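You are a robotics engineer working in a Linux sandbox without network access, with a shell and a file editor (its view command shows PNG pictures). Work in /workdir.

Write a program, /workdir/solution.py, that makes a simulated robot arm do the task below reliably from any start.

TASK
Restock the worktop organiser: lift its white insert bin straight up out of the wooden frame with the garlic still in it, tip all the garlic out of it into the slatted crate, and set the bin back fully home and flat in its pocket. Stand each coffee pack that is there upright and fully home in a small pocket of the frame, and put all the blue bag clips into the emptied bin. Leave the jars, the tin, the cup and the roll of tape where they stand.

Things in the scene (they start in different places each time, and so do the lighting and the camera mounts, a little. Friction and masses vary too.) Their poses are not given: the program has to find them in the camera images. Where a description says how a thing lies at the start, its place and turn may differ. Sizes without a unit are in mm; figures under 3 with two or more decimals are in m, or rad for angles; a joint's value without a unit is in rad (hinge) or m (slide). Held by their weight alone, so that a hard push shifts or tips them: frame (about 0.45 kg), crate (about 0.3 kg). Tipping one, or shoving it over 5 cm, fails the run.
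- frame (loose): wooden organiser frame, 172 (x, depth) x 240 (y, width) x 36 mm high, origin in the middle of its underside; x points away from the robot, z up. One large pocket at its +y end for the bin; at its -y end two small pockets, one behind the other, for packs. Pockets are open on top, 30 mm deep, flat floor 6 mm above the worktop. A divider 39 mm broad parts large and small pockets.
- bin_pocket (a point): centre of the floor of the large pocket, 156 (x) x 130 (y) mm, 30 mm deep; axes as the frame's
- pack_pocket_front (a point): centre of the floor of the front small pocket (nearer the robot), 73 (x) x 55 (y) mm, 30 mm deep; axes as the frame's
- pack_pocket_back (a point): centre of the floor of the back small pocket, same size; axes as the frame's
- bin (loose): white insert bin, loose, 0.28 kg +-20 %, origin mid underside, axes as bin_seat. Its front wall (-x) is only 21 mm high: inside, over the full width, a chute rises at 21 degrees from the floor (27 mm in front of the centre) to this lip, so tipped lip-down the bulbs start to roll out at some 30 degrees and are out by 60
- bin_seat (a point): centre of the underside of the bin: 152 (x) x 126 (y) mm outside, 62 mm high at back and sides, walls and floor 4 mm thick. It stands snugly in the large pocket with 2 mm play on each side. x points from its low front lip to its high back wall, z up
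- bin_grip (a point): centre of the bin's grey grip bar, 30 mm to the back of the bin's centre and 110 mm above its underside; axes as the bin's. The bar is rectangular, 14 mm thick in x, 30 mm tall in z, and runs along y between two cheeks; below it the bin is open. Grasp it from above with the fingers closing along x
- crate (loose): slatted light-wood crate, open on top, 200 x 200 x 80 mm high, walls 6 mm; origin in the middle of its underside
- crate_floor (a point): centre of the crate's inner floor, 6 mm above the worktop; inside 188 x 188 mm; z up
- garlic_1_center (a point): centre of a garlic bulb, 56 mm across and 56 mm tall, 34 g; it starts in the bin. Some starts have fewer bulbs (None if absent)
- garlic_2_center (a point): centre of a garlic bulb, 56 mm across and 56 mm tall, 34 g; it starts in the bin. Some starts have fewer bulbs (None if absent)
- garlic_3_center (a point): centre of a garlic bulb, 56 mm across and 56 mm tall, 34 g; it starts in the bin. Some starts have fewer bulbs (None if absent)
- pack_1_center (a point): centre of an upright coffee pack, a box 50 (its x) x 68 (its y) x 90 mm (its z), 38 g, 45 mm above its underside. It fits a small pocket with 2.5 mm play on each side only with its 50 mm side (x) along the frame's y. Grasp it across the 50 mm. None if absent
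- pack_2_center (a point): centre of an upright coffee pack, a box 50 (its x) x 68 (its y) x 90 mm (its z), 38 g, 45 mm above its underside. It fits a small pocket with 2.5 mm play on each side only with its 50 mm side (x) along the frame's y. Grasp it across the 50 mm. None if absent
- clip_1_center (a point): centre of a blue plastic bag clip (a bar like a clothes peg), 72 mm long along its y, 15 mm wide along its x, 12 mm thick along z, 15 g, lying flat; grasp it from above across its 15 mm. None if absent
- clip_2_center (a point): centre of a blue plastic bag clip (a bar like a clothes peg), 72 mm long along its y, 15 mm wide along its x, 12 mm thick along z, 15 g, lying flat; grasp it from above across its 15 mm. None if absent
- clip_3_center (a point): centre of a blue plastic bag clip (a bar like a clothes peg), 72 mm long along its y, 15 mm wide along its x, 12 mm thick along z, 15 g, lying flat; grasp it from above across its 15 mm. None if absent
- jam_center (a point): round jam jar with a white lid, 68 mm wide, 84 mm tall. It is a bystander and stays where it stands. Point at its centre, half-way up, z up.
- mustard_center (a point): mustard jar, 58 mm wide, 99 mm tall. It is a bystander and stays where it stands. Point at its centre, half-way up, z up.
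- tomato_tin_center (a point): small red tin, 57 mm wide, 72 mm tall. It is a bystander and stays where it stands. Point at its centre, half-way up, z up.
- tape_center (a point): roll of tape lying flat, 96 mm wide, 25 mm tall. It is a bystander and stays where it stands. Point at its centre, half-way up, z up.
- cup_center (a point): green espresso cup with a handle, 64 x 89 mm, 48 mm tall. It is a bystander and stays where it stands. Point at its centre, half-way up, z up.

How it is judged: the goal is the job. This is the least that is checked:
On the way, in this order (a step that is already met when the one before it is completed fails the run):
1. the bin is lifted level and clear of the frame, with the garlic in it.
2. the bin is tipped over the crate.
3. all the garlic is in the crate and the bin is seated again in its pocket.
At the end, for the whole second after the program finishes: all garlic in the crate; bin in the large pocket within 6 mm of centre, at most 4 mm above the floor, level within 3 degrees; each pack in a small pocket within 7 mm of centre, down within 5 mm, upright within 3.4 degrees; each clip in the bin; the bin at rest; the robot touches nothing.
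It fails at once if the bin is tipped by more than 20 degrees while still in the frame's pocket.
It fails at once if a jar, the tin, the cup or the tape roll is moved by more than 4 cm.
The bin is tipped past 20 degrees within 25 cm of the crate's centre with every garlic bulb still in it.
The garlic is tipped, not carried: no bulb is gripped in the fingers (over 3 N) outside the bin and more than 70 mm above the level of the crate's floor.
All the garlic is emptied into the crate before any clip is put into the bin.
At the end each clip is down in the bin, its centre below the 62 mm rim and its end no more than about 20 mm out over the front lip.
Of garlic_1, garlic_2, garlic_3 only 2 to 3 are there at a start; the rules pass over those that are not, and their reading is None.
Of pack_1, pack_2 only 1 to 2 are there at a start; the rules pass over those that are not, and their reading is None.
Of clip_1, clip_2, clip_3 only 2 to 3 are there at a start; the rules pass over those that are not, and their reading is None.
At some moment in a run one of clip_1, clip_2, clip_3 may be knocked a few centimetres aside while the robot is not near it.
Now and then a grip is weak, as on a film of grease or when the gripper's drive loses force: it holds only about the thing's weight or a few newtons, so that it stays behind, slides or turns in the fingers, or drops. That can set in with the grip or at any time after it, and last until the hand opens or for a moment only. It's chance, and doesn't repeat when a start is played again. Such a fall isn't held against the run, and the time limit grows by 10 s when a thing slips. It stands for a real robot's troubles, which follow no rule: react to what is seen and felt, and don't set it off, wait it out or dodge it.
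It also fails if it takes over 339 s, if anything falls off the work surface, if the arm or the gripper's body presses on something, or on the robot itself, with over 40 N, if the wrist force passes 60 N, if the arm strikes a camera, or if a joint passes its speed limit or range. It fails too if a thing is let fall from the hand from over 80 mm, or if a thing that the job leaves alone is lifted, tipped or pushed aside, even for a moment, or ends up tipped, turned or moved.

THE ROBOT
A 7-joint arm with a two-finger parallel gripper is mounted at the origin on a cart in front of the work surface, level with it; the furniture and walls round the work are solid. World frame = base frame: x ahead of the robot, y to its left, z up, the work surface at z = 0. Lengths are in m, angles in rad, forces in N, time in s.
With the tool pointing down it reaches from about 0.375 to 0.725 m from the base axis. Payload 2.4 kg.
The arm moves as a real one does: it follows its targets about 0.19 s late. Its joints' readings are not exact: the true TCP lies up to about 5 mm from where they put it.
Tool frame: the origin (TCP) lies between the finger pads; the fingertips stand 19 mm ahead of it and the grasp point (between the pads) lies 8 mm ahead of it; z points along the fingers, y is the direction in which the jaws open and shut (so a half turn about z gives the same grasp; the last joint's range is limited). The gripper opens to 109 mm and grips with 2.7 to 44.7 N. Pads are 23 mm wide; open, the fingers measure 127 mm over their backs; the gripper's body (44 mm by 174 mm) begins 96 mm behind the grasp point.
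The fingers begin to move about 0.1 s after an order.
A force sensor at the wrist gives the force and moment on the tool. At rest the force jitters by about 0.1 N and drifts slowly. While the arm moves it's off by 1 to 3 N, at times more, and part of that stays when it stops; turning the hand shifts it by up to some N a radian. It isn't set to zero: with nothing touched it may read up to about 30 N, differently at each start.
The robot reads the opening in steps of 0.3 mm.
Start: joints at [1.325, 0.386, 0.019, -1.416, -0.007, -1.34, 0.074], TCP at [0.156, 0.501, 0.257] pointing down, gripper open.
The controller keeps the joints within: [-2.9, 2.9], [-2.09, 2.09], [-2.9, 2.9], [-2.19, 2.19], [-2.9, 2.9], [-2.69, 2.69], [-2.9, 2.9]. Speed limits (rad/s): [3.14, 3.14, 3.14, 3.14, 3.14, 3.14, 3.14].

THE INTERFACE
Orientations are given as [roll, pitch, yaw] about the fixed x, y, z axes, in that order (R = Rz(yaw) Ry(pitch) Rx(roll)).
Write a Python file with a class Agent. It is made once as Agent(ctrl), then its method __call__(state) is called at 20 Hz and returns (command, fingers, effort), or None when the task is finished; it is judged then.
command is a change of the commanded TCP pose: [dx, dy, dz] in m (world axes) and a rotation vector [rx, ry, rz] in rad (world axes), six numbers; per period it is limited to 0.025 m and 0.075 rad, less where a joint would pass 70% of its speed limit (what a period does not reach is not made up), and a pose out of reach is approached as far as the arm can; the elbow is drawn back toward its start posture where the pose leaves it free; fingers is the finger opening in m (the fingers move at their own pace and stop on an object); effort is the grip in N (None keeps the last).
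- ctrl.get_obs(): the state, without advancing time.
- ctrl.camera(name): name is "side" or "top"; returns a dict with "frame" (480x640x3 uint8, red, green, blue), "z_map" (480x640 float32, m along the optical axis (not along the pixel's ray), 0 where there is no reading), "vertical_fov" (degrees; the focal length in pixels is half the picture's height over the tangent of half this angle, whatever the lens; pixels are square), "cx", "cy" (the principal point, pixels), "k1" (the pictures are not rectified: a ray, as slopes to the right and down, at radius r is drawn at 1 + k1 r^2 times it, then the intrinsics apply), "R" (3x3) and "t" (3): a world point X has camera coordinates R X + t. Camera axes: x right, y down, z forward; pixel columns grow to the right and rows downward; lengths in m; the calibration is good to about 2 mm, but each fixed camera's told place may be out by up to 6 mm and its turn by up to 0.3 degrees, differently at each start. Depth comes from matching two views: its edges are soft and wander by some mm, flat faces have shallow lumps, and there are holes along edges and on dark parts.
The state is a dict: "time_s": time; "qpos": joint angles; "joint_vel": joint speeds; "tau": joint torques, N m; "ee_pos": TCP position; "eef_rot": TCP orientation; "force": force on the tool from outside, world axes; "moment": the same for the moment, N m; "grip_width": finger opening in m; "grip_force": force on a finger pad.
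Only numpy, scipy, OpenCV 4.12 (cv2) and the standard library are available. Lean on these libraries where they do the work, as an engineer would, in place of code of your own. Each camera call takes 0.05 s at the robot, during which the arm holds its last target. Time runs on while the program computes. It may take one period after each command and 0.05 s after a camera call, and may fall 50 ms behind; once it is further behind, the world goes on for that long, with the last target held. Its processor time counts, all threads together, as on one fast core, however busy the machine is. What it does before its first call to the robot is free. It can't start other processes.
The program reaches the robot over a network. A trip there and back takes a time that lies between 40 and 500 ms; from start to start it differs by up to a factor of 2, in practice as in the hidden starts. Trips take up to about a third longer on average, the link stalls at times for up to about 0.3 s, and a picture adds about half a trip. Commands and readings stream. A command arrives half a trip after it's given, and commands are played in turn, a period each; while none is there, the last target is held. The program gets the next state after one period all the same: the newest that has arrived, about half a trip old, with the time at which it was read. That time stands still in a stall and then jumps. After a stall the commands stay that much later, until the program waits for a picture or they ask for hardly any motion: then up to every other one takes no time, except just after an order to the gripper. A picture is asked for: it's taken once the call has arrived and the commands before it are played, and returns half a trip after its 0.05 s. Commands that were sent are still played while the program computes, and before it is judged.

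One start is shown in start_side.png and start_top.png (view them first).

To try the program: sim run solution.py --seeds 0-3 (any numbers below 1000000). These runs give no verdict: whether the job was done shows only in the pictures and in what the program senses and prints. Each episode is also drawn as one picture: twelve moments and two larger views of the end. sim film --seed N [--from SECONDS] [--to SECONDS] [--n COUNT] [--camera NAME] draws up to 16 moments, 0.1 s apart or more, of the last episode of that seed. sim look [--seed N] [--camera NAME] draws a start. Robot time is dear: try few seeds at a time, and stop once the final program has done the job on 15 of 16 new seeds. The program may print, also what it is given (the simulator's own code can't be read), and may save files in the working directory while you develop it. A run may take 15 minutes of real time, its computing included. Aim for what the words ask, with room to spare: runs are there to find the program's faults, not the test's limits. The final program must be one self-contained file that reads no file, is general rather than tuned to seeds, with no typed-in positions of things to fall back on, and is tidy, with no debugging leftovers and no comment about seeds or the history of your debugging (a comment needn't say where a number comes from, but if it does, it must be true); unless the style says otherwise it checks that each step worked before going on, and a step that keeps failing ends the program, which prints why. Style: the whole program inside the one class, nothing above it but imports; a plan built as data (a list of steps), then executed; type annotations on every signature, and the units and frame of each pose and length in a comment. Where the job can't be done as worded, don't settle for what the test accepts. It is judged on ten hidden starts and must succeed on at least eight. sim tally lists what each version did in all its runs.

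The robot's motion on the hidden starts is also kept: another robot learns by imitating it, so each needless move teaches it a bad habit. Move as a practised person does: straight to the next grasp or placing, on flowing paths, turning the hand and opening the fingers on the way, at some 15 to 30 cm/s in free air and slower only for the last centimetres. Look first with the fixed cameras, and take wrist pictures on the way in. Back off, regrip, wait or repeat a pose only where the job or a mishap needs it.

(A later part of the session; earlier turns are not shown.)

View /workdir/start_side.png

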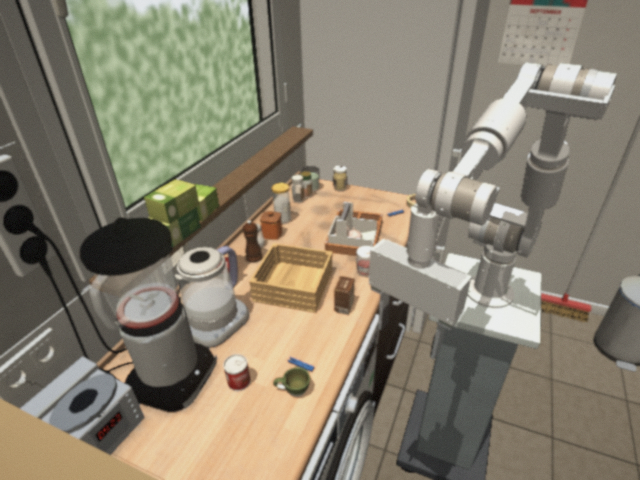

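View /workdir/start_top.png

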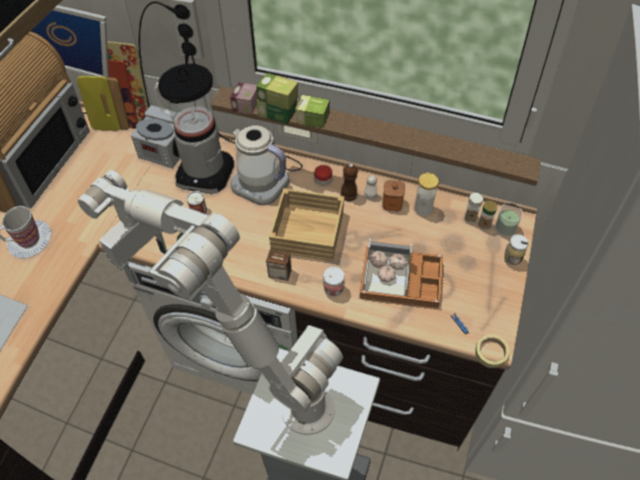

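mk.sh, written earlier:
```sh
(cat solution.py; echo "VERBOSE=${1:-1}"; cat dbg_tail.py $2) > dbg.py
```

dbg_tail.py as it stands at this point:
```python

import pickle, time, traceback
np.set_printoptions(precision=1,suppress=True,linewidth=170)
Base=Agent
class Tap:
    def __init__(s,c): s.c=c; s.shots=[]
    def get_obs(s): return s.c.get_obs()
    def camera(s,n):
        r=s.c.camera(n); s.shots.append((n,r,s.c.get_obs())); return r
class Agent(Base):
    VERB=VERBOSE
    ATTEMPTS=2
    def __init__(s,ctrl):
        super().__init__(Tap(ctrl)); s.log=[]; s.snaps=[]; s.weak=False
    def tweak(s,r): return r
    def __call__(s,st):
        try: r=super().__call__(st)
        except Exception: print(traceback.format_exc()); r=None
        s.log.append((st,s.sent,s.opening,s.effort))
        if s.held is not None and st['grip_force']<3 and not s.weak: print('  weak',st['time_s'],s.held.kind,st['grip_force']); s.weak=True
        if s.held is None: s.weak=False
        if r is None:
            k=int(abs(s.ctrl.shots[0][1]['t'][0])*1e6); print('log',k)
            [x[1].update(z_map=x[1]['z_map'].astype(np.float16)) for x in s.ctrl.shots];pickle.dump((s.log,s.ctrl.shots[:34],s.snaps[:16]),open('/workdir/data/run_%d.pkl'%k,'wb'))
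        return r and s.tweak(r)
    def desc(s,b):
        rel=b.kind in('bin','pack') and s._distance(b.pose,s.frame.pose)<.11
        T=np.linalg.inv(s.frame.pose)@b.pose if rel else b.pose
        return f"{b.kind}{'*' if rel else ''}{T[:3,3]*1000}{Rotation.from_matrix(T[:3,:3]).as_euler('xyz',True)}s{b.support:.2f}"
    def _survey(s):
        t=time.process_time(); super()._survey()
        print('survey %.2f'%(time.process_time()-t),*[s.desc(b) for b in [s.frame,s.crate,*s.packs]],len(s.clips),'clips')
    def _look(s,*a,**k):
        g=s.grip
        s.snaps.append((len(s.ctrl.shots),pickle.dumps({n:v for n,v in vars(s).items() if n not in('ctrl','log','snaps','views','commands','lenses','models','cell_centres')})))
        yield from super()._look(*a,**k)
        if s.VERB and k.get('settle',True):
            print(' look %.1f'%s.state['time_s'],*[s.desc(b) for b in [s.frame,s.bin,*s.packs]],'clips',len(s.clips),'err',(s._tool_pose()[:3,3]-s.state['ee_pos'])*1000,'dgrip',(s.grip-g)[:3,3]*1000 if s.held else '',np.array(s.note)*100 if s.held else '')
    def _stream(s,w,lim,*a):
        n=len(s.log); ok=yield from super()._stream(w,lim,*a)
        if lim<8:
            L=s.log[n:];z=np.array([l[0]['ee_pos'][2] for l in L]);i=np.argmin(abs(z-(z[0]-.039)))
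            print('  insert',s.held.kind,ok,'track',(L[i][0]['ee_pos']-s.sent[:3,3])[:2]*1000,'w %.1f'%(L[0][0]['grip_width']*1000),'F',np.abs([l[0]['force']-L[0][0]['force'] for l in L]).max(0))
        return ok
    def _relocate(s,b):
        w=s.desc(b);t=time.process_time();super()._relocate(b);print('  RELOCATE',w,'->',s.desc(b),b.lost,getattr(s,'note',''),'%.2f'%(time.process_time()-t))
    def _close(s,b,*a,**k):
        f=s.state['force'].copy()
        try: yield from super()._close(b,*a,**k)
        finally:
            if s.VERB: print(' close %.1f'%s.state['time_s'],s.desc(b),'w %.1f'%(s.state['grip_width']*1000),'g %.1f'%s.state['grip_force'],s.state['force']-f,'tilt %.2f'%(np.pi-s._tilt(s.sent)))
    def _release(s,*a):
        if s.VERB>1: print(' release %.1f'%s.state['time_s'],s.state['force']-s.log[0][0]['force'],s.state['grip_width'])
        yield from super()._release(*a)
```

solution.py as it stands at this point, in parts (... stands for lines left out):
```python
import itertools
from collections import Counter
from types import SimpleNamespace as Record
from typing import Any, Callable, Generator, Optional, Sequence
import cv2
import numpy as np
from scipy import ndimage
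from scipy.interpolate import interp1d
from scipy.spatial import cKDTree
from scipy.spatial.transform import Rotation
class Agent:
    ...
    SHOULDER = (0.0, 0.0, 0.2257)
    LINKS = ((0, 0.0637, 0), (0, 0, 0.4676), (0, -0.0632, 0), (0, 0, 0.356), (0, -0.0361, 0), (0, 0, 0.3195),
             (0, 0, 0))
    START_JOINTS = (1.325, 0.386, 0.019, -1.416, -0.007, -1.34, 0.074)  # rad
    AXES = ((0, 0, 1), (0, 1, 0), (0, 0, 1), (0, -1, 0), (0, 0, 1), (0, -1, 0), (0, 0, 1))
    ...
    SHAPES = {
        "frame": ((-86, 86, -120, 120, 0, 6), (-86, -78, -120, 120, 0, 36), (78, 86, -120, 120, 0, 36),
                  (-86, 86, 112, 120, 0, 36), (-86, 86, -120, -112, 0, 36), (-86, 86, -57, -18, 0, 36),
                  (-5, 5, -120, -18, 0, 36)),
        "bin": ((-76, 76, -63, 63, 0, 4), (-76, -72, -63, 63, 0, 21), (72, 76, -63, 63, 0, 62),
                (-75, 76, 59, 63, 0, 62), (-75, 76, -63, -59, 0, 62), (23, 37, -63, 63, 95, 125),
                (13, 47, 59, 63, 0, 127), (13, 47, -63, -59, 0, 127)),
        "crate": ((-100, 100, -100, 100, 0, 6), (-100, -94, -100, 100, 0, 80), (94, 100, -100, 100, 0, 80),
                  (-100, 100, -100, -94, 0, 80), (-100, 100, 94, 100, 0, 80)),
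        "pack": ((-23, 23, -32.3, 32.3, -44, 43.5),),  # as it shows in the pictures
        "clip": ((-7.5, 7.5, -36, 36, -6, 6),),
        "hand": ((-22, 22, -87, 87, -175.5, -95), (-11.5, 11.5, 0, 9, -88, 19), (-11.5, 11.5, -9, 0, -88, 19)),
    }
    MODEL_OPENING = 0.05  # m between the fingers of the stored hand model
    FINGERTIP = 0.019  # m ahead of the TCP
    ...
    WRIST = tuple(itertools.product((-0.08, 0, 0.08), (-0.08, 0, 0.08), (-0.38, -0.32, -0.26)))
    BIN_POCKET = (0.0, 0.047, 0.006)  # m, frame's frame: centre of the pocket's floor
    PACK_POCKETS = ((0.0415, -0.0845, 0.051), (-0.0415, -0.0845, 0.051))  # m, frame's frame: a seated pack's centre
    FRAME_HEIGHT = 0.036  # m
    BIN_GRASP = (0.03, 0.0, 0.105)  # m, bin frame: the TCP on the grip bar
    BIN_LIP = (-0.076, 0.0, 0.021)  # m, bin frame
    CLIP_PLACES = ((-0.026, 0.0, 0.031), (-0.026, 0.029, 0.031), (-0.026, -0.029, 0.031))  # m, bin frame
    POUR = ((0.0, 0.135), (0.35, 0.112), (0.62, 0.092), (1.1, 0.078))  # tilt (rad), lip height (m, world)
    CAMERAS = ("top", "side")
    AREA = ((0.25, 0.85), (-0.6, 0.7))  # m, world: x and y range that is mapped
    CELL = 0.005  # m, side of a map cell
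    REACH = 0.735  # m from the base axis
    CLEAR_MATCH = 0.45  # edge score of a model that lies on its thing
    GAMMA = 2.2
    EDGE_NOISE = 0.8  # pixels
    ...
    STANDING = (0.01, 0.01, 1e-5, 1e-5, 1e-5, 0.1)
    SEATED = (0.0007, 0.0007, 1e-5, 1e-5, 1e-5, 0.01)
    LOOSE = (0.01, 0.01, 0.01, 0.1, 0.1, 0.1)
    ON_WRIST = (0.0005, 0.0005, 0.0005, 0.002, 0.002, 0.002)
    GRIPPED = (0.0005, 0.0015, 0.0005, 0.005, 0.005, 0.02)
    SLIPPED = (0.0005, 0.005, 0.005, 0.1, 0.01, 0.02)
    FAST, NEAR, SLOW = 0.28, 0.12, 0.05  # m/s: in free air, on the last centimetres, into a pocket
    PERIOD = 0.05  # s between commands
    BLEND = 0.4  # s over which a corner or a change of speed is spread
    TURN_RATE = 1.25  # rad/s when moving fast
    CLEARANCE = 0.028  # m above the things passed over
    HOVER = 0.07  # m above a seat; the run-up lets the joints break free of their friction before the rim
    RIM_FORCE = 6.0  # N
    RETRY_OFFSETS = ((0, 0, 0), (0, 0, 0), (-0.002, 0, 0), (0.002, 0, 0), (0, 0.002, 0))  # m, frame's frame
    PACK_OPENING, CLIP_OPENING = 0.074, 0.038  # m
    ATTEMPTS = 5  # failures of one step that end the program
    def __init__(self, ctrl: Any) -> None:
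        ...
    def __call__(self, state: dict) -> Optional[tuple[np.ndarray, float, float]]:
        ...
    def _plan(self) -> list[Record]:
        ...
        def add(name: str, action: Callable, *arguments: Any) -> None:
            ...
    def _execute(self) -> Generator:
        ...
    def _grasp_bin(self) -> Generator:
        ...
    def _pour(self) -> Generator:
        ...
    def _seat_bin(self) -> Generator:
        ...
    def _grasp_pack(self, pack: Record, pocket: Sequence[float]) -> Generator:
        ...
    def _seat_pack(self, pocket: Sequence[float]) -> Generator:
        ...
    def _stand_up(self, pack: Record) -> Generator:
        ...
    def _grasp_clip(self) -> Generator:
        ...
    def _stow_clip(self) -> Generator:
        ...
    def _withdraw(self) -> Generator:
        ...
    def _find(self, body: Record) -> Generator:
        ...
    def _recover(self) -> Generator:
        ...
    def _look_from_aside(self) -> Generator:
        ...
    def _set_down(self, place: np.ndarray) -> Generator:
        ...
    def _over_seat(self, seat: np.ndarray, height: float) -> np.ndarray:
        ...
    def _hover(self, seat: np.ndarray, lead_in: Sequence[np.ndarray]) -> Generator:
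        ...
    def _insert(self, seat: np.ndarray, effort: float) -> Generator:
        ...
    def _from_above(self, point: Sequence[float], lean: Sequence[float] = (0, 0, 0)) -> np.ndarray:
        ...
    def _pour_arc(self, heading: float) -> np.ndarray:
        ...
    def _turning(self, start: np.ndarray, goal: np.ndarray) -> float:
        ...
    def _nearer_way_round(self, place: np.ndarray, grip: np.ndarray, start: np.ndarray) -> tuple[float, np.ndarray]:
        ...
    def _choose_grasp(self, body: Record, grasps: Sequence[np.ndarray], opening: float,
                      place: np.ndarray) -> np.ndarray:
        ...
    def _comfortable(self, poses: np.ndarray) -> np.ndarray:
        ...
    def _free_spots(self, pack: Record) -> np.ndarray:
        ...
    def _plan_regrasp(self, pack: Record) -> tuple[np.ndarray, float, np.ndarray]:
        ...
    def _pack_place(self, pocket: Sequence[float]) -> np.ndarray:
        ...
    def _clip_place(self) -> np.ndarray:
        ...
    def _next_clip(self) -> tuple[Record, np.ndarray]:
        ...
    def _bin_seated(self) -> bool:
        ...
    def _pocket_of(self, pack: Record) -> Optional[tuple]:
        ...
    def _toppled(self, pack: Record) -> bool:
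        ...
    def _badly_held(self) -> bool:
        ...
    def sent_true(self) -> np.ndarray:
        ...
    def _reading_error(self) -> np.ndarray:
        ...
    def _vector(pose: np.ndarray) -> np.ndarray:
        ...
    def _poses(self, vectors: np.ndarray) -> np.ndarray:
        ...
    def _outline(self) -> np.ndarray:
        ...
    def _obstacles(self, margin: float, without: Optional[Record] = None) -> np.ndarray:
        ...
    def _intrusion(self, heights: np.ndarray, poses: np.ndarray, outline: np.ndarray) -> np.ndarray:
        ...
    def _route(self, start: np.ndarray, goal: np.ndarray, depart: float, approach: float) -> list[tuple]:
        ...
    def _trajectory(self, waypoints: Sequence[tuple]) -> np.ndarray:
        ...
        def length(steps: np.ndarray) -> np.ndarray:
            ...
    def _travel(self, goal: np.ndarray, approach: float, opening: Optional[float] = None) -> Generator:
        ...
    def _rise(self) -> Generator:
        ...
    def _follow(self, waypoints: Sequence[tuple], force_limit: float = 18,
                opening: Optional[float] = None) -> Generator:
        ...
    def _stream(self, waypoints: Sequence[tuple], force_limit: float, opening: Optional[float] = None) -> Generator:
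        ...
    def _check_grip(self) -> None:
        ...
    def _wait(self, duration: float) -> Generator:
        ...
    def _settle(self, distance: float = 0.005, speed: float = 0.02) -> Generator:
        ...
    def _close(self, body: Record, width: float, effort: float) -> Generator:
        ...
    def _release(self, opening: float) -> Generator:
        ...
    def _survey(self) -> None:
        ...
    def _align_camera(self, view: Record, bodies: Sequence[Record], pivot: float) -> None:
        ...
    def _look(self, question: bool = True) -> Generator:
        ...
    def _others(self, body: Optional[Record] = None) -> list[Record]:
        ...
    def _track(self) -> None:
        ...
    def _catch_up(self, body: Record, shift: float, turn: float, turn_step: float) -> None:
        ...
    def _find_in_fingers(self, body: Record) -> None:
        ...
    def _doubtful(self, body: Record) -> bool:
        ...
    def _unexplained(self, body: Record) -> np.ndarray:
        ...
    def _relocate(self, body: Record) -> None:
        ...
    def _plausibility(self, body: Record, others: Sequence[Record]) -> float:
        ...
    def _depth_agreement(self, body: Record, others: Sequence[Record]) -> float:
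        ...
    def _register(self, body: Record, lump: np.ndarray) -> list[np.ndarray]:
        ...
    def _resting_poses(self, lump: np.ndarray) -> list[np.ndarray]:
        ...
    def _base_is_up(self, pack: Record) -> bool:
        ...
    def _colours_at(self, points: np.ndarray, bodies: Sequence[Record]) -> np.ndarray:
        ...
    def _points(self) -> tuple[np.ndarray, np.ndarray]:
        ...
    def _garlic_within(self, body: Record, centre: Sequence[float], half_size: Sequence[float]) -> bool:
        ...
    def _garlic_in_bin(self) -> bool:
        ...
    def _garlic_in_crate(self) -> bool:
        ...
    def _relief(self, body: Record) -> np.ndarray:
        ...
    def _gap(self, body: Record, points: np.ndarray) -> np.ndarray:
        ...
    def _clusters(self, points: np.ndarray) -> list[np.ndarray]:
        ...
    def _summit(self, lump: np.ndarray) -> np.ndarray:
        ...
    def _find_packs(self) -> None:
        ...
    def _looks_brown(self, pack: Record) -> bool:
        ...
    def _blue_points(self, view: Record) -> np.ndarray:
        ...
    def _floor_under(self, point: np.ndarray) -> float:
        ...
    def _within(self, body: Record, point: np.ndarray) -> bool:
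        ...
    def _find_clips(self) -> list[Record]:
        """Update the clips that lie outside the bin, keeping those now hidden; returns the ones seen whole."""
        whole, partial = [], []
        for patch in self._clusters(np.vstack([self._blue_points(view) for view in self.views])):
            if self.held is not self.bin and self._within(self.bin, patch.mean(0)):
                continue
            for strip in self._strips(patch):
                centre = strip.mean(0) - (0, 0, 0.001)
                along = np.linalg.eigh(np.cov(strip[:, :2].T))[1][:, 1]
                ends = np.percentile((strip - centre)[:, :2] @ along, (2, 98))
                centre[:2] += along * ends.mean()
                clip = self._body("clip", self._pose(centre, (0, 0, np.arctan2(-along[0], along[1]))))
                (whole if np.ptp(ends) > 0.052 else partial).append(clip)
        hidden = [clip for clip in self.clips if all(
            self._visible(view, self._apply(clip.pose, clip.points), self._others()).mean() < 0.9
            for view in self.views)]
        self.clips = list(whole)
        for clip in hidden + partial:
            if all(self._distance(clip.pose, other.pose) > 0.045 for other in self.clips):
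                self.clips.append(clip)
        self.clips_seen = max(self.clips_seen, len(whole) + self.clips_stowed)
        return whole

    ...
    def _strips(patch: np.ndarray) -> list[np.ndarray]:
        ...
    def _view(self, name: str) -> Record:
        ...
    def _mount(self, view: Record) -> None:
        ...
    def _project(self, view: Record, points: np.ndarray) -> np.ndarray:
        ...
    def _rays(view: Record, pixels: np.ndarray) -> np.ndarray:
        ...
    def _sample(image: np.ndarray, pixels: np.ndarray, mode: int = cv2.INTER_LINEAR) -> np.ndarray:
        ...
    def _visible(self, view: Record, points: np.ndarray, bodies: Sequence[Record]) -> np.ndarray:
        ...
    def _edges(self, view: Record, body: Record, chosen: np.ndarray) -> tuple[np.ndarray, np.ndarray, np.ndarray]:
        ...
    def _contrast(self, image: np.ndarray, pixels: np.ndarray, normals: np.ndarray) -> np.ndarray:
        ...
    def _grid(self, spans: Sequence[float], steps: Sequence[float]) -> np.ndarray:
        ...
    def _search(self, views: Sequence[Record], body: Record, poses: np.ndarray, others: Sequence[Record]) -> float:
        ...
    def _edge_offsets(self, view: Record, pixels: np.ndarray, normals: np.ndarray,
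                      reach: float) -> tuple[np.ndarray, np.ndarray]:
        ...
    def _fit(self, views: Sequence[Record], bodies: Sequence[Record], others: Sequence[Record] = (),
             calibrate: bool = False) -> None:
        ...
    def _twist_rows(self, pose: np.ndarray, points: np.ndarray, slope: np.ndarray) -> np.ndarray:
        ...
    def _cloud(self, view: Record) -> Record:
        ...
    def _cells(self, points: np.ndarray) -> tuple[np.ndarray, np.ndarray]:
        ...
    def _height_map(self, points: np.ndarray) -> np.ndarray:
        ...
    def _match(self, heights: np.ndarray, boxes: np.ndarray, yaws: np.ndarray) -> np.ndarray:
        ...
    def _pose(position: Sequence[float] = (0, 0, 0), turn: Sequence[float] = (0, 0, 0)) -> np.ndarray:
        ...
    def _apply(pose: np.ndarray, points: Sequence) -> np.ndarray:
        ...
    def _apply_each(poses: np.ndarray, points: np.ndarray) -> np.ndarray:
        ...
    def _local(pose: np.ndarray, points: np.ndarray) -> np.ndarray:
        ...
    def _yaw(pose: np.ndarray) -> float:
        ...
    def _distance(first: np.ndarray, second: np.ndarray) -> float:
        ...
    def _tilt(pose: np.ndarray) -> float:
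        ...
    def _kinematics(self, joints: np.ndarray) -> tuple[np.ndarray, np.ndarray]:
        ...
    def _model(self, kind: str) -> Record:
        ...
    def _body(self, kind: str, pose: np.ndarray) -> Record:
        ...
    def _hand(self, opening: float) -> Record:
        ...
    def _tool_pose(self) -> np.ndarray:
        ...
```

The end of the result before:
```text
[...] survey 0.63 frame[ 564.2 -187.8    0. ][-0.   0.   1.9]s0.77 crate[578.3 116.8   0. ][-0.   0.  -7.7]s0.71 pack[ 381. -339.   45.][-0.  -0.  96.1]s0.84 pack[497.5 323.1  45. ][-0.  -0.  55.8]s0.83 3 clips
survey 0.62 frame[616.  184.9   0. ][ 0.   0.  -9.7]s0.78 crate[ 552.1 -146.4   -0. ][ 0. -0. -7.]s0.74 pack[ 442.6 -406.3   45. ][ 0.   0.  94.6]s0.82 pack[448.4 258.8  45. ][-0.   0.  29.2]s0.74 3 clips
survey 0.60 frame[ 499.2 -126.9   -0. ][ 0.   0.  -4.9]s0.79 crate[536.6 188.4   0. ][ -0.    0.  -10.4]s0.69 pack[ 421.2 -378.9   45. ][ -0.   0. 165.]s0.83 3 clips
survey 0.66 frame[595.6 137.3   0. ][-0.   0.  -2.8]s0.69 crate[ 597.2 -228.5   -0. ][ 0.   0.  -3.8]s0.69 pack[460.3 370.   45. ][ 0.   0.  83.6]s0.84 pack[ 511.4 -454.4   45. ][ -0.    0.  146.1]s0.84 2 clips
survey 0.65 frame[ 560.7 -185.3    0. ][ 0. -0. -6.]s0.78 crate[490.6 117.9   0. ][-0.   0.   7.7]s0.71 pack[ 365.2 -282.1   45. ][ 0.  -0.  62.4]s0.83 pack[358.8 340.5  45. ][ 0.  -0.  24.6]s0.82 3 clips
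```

```bash
cd /workdir; sed -i 's/np.ptp(ends) > 0.052/np.ptp(ends) > 0.045/' solution.py; sed -i "s/st\['grip_force'\]<3 and/st['grip_force']<.5*min(s.effort,20) and/" dbg_tail.py; sh mk.sh && sim run dbg.py --seeds 1,4,6,7 | sed 's/\[ */[/g; s/  */ /g; s/-0\. /0 /g'
```

```text
unused {'note'}
seed 1: ran (20.28 s, 1.2 s of it while the program computed)
 peaks (forces smoothed over 0.04 s; joint_speed as a share of its limit): {'wrist_N': 24.85, 'joint_speed': 0.47}
 printed:
 survey 0.27 frame[515.4 -96.2 0. ][0. 0. 10.2]s0.71 crate[548.7 196.1 0 ][0. 0. -2.3]s0.54 pack[400.2 415.9 45. ][0. 0. 101.9]s0.70 2 clips
 look 4.1 frame[519.4 -98.2 0. ][0. 0. 10.3]s0.71 bin*[1.1 47.1 6. ][0 0 0.2]s0.70 pack[403.8 414. 45. ][0. 0. 100.6]s0.75 clips 2 err [-1.1 -2.3 -0.6] dgrip 
 close 5.8 bin*[1.1 47.1 6. ][0 0 0.2]s0.70 w 13.8 g 40.0 [0 0.6 3.6] tilt 0.00
 look 9.5 frame[521.6 -99.5 0. ][0. 0. 10.5]s0.78 bin[592.9 142. 135.4][0.7 -62.9 -53.4]s0.66 pack[405.4 413.3 45. ][0. 0. 101.4]s0.75 clips 2 err [0.5 -1.7 -0.4] dgrip [-0.6 -0.8 -0.6] [47.6 50.4]
 look 12.6 frame[519.8 -97.4 0. ][0. 0. 10.9]s0.63 bin*[2.9 43.6 75.6][0.2 0.1 -0.2]s0.71 pack[405.4 415. 45. ][0. 0. 101.]s0.74 clips 2 err [1. -1.3 -0.7] dgrip [-0.8 0.3 0.1] [48.6 51.6]
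 insert bin False track [0.2 1.2] w 13.8 F [2.1 3.1 5.9]
 14.2 s: 'seat the bin' failed: the bin caught on the pocket's rim
 look 15.6 frame[513.8 -85.9 0. ][0. 0. 12.]s0.63 bin*[5.2 63.7 99.9][15.8 -0.1 -1.3]s0.73 pack[405.1 414.9 45. ][0. 0. 100.9]s0.75 clips 2 err [0.8 -1.2 -0.9] dgrip [28.3 0.3 -4.3] [30.2 45. ]
 look 17.2 frame[513.5 -85.9 0. ][0. 0. 11.8]s0.66 bin*[0.8 46.9 77.4][0. -0.1 0.6]s0.76 pack[404.9 415.4 45. ][0. 0. 100.5]s0.73 clips 2 err [0.8 -1. -0.4] dgrip [0. 0.3 -0.3] [50.4 53.4]
 insert bin False track [0.1 0.3] w 13.8 F [1.4 1.4 7.7]
 18.8 s: 'seat the bin' failed: the bin caught on the pocket's rim
 Giving up: 'seat the bin' failed 2 times.
 log 52522
seed 4: ran (71.06 s, 2.17 s of it while the program computed)
 peaks (forces smoothed over 0.04 s; joint_speed as a share of its limit): {'wrist_N': 10.52, 'joint_speed': 0.7}
 printed:
 survey 0.31 frame[616. 184.9 0. ][0. 0. -9.7]s0.78 crate[552.1 -146.4 0 ][0. 0 -7.]s0.74 pack[442.6 -406.3 45. ][0. 0. 94.6]s0.82 pack[448.4 258.8 45. ][0 0. 29.2]s0.74 3 clips
 look 3.9 frame[618.7 185. 0. ][0. 0. -9.6]s0.80 bin*[0.1 46.1 6. ][0 0 0.5]s0.75 pack[445.4 -406.6 45. ][0. 0. 94.6]s0.82 pack[450.8 259.7 45. ][0 0. 31.8]s0.73 clips 3 err [-0.5 -2.1 -1.2] dgrip 
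 close 5.7 bin*[0.1 46.1 6. ][0 0 0.5]s0.75 w 13.8 g 40.0 [-0.7 -0.2 1.2] tilt 0.00
 look 10.5 frame[618.3 182.7 0. ][0. 0. -8.9]s0.74 bin[557.4 -213.7 136.1][1. -62.9 -88.2]s0.78 pack[446.5 -410.4 45. ][0. 0. 94.9]s0.83 pack[451. 257.7 45. ][0 0. 31.9]s0.76 clips 3 err [-1.8 -2. -0.3] dgrip [-0.9 -0.4 -0.9] [50. 53.]
 look 14.6 frame[618.2 183.3 0. ][0. 0. -8.8]s0.80 bin*[0.2 45.9 74.9][0.1 -0.1 0.3]s0.76 pack[446.8 -409.8 45. ][0. 0. 94.8]s0.82 pack[452. 258.4 45. ][0 0. 32.6]s0.71 clips 3 err [0. -2.1 -0.9] dgrip [0. -0.2 0.4] [49.3 52.3]
 insert bin True track [0.1 0 ] w 13.8 F [1.3 1. 0.6]
 close 21.1 pack[446.8 -409.8 45. ][0. 0. 94.8]s0.82 w 49.5 g 20.0 [-0.3 1. 4.7] tilt 0.00
 look 24.7 frame[618.3 183.8 0. ][0 0. -9.]s0.80 bin*[0 47. 6.][0 0. -0.]s0.72 pack*[44.3 -84.8 121.1][-0.2 0 89.9]s0.73 pack[451.7 260. 45. ][0 0. 30.8]s0.80 clips 3 err [-0.1 -2.4 -0.9] dgrip [2.1 0. 0.1] [46.6 49.4]
 insert pack True track [0.1 -0.1] w 49.5 F [1.3 0.8 1.2]
 close 30.0 pack[451.7 260. 45. ][0 0. 30.8]s0.80 w 49.7 g 19.9 [0.1 1.3 6.2] tilt 0.00
 look 32.5 frame[617.9 184.8 0. ][0 0. -9.]s0.82 bin*[0 47. 6.][0 0. -0.]s0.79 pack*[41.5 -84.5 51. ][0. 0. 90.]s0.67 pack*[-39.4 -85.5 120.1][-2. 0 91.5]s0.68 clips 3 err [-0.3 -1.8 -0.8] dgrip [1.7 0.3 1.1] [36.8 39.7]
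 insert pack False track [0.5 -0.4] w 49.7 F [3.2 1.3 5.8]
 34.1 s: 'seat a pack' failed: the pack caught on the pocket's rim
 look 35.9 frame[609.8 184.2 0. ][0 0. -12.3]s0.79 bin*[0 47. 6.][0 0. 0.]s0.75 pack*[41.5 -84.5 51. ][0. 0. 90.]s0.77 pack*[-33.2 -84.2 181.7][39.5 -0.4 93.3]s0.50 clips 3 err [-0.2 -1.7 -0.7] dgrip [-4.6 -0.4 -9.9] [35.2 44.8]
 look 41.8 frame[609.9 185.1 0. ][0 0. -12.4]s0.82 bin*[0 47. 6.][0 0. 0.]s0.75 pack*[41.5 -84.5 51. ][0. 0. 90.]s0.77 pack[439.5 244.3 45. ][0. 0. 84.3]s0.74 clips 3 err [-0.1 -1.1 -0.9] dgrip 
 close 44.0 pack[439.5 244.3 45. ][0. 0. 84.3]s0.74 w 50.5 g 19.5 [0.4 0.5 3.7] tilt 0.00
 look 46.1 frame[609.9 185. 0. ][0 0. -12.4]s0.78 bin*[0 47. 6.][0 0. -0.]s0.73 pack*[41.5 -84.5 51. ][0. 0. 90.]s0.78 pack*[-41. -83.5 122.1][-0.3 -0.2 89.7]s0.66 clips 3 err [-0.4 -0.7 -0.3] dgrip [0 -0.2 0. ] [37.5 39.8]
 insert pack True track [-0.1 -0.1] w 50.5 F [1.1 0.9 1. ]
 close 52.2 clip[400.5 150.8 6. ][0. 0. 62.6]s0.00 w 14.8 g 20.0 [-0.3 -0.8 1.5] tilt 0.00
 close 61.9 clip[434. -275.4 6. ][0. 0. 44.9]s0.00 w 14.8 g 20.0 [0.1 -0.7 3.7] tilt 0.00
 65.7 s: 'grasp a clip' failed: no loose clip is in sight
 look 67.4 frame[609.7 184.9 0. ][0 0. -12.5]s0.86 bin*[0 47. 6.][0 0. -0.]s0.74 pack*[41.5 -84.5 51. ][0. 0. 90.]s0.77 pack*[-41.5 -84.5 51. ][0. 0. 90.]s0.73 clips 1 err [0.3 -1.3 -0.9] dgrip 
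 69.2 s: 'grasp a clip' failed: no loose clip is in sight
 Giving up: 'grasp a clip' failed 2 times.
 log 62270
seed 6: ran (57.23 s, 1.88 s of it while the program computed)
 peaks (forces smoothed over 0.04 s; joint_speed as a share of its limit): {'wrist_N': 25.26, 'joint_speed': 0.46}
 printed:
 survey 0.30 frame[595.6 137.3 0. ][0 0. -2.8]s0.69 crate[597.2 -228.5 0 ][0. 0. -3.8]s0.69 pack[460.3 370. 45. ][0. 0. 83.6]s0.84 pack[511.4 -454.4 45. ][0 0. 146.1]s0.84 2 clips
 look 4.3 frame[596.9 137.8 0. ][0 0. -2.8]s0.73 bin*[-0.1 46.7 6. ][0. 0 -0.4]s0.75 pack[461.3 370.1 45. ][0. 0. 84.1]s0.85 pack[512.6 -454.1 45. ][0. 0. 146.5]s0.83 clips 2 err [0.5 -2. 0.2] dgrip 
 close 6.0 bin*[-0.1 46.7 6. ][0. 0 -0.4]s0.75 w 13.8 g 40.0 [0.5 0.2 1.6] tilt 0.00
 look 11.1 frame[595.9 138.1 0. ][0 0. -2.8]s0.67 bin[593.6 -294.9 133.5][0 -62.9 -93.2]s0.85 pack[460.6 369.8 45. ][0. 0. 83.3]s0.85 pack[511.7 -453.7 45. ][0. 0. 144.1]s0.85 clips 2 err [-0.8 -1.1 -0.6] dgrip [-0.7 -0.5 -0.4] [52.2 55.4]
 look 15.8 frame[595.6 138.3 0. ][0 0. -2.8]s0.73 bin*[0.2 47.4 75.7][0.1 -0.1 0.3]s0.73 pack[460.4 370.5 45. ][0. 0. 84.]s0.85 pack[512.1 -453.8 45. ][0. 0. 144.9]s0.86 clips 2 err [0.4 -1.2 0.1] dgrip [-0.3 0. 0.1] [46.3 49.1]
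 insert bin False track [-0.4 2. ] w 13.8 F [1.8 2.8 6.3]
 17.5 s: 'seat the bin' failed: the bin caught on the pocket's rim
 look 19.4 frame[595.9 147.7 0. ][0 0. -2.3]s0.67 bin*[1. 63. 105.2][15.3 -0.3 -0.5]s0.74 pack[460.8 370.6 45. ][0. 0. 84.6]s0.85 pack[512.4 -453.9 45. ][0. 0. 145.4]s0.83 clips 2 err [0.3 -1. 0.5] dgrip [26.2 -0.1 -9.4] [32.3 48.1]
 look 21.2 frame[595.3 147.5 0. ][0 0. -2.4]s0.72 bin*[0.8 46.4 76.2][0.1 -0.1 0.3]s0.79 pack[461.3 370.3 45. ][0. 0. 84.5]s0.85 pack[512.2 -454. 45. ][0. 0. 145.7]s0.84 clips 2 err [0.3 -0.9 0.6] dgrip [-0.5 0 0.3] [49. 52.]
 insert bin True track [0.2 0. ] w 13.8 F [1. 1.1 0.7]
 close 26.9 pack[461.3 370.3 45. ][0. 0. 84.5]s0.85 w 49.7 g 19.9 [-0.6 0. 0.9] tilt 0.00
 look 30.4 frame[595.8 147.3 0. ][0 0. -2.3]s0.72 bin*[0 47. 6.][0. 0. 0.]s0.80 pack*[41.9 -85.1 120.8][-1.6 0.3 89.3]s0.71 pack[512.4 -454.1 45. ][0. 0. 146.3]s0.83 clips 2 err [0.2 -1.4 0.8] dgrip [0.9 0.1 0.4] [41.2 45.5]
 insert pack True track [0.5 -0.5] w 49.7 F [2. 1.9 4.5]
 close 37.4 pack[512.4 -454.1 45. ][0. 0. 146.3]s0.83 w 49.7 g 19.9 [0.6 -0.2 2.5] tilt 0.00
 look 41.8 frame[595.6 147. 0. ][0 0. -2.4]s0.77 bin*[0. 47. 6.][0. 0. 0.]s0.79 pack*[41.5 -84.5 51. ][0. 0. 90.]s0.78 pack*[-41.1 -84.5 121.1][-0.1 0.1 89. ]s0.70 clips 2 err [0.2 -1.4 0.7] dgrip [-0.1 -0.1 0. ] [43.4 46.1]
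 insert pack True track [0.2 0. ] w 49.5 F [0.7 1.2 0.8]
 close 47.9 clip[359.4 343.2 6. ][0. 0. 131.9]s0.00 w 14.8 g 22.0 [1.5 -0.3 4.1] tilt 0.00
 50.5 s: 'grasp a clip' failed: no loose clip is in sight
 look 52.6 frame[595.2 146.8 0. ][0 0. -2.5]s0.76 bin*[0. 47. 6.][0. 0. 0.]s0.80 pack*[41.5 -84.5 51. ][0. 0. 90.]s0.78 pack*[-41.5 -84.5 51. ][0. 0. 90.]s0.68 clips 1 err [0.7 -1.6 0.6] dgrip 
 55.4 s: 'grasp a clip' failed: no loose clip is in sight
 Giving up: 'grasp a clip' failed 2 times.
 log 85740
seed 7: ran (66.25 s, 2.17 s of it while the program computed)
 peaks (forces smoothed over 0.04 s; joint_speed as a share of its limit): {'wrist_N': 14.44, 'joint_speed': 0.51}
 printed:
 survey 0.36 frame[560.7 -185.3 0. ][0. 0 -6.]s0.78 crate[490.6 117.9 0. ][0 0. 7.7]s0.71 pack[365.2 -282.1 45. ][0. 0 62.4]s0.83 pack[358.8 340.5 45. ][0. 0 24.6]s0.82 3 clips
 look 5.1 frame[560.4 -186. 0. ][0. 0 -6.2]s0.75 bin*[-0.5 49.2 6. ][0 0. -0.]s0.70 pack[364.8 -282.8 45. ][0. 0 62.9]s0.79 pack[358.4 340. 45. ][0. 0 24.6]s0.81 clips 3 err [-0.1 -0.5 1.2] dgrip 
 close 6.8 bin*[-0.5 49.2 6. ][0 0. -0.]s0.70 w 13.5 g 40.0 [-0.4 -0.3 3.8] tilt 0.00
 look 10.8 frame[560.4 -186. 0. ][0. 0 -5.7]s0.75 bin[515.5 55.8 136.2][0.5 -63.1 -67. ]s0.77 pack[366.2 -283.3 45. ][0. 0 63.7]s0.84 pack[359.4 339.1 45. ][0. 0 24.9]s0.77 clips 3 err [0.2 0.1 0.4] dgrip [-2.1 -0.3 -0.9] [55. 58.3]
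 look 14.4 frame[560.6 -185.7 0. ][0. 0 -5.9]s0.80 bin*[-0.8 48.3 76.9][0.1 0.1 0.5]s0.73 pack[366.4 -282.9 45. ][0. 0 62.8]s0.80 pack[359.5 339.7 45. ][0. 0 24.7]s0.82 clips 3 err [0.4 0.1 2. ] dgrip [1.3 -0.1 -0.4] [52.2 55.4]
 insert bin True track [0.3 0 ] w 13.5 F [0.9 1.4 1.5]
 close 20.1 pack[366.4 -282.9 45. ][0. 0 62.8]s0.80 w 49.5 g 19.9 [-0.2 1.1 0.7] tilt 0.00
 look 22.6 frame[560.3 -185.2 0. ][0. 0 -5.6]s0.76 bin*[0. 47. 6.][0 0. -0.]s0.77 pack*[41.5 -85.3 121. ][0 -0.1 88.9]s0.67 pack[359.3 338.9 45. ][0. 0 24.7]s0.82 clips 3 err [0.2 0.1 1.9] dgrip [0.6 0.1 -0.1] [45.1 47.8]
 insert pack True track [0.2 -0.2] w 49.5 F [0.8 0.9 1.2]
 close 29.2 pack[359.3 338.9 45. ][0. 0 24.7]s0.82 w 49.5 g 20.0 [0.7 -0.5 1.3] tilt 0.00
 look 33.3 frame[560.5 -184.6 0. ][0. 0. -5.8]s0.77 bin*[0. 47. 6.][0 0. -0.]s0.76 pack*[41.5 -84.5 51. ][0. 0. 90.]s0.68 pack*[-42.9 -85.2 121.5][-0.2 -0.1 89.3]s0.66 clips 3 err [0. 0.3 1.9] dgrip [-1.7 -0.1 -0.1] [39.5 41.9]
 insert pack True track [0.2 0 ] w 49.5 F [0.8 0.9 1.2]
 close 39.0 clip[389.6 -177.1 6. ][0. 0. 21.2]s0.00 w 14.8 g 20.7 [1.4 1.6 7.3] tilt 0.00
 close 45.8 clip[382.6 253.4 6. ][0. 0. 92.7]s0.00 w 14.8 g 22.6 [-0.4 1.5 8. ] tilt 0.00
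 close 53.4 clip[469.9 394.3 6. ][0. 0. -40.1]s0.00 w 38.0 g 3.8 [-1.5 0.1 8.4] tilt 0.00
 53.4 s: 'grasp a clip' failed: the fingers stopped at 38 mm, not on the clip
 look 55.4 frame[559.8 -185.8 0. ][0. 0. -5.9]s0.84 bin*[0. 47. 6.][0 0. -0.]s0.75 pack*[41.5 -84.5 51. ][0. 0. 90.]s0.70 pack*[-41.5 -84.5 51. ][0. 0. 90.]s0.55 clips 1 err [0 -0.6 1.7] dgrip 
 close 58.1 clip[472.3 391.6 6. ][0. 0. -40.]s0.00 w 14.8 g 24.6 [-1.3 0.6 7.4] tilt 0.00
 RELOCATE bin*[0 47. 6.][0 0. 0.]s0.68 -> bin*[0 47. 6.][0 0. 0.]s0.67 False ([0.48, 0.19, 0.19, 0.18, 0.24, 0.38], 413) 0.76
 look 63.9 frame[559.8 -185.6 0. ][0. 0. -6.]s0.81 bin*[0 47. 6.][0 0. 0.]s0.67 pack*[41.5 -84.5 51. ][0. 0. 90.]s0.70 pack*[-41.5 -84.5 51. ][0. 0. 90.]s0.54 clips 0 err [-0.4 0. 1.5] dgrip 
 Done: garlic in the crate, bin seated, 2 pack(s) seated, 3 of 3 clips laid in the bin and none seen outside it.
 log 61472
seed 1 drawn, picture: /workdir/pics/film_27_1.png
seed 4 drawn, picture: /workdir/pics/film_27_4.png
seed 6 drawn, picture: /workdir/pics/film_27_6.png
seed 7 drawn, picture: /workdir/pics/film_27_7.png
4 run
```

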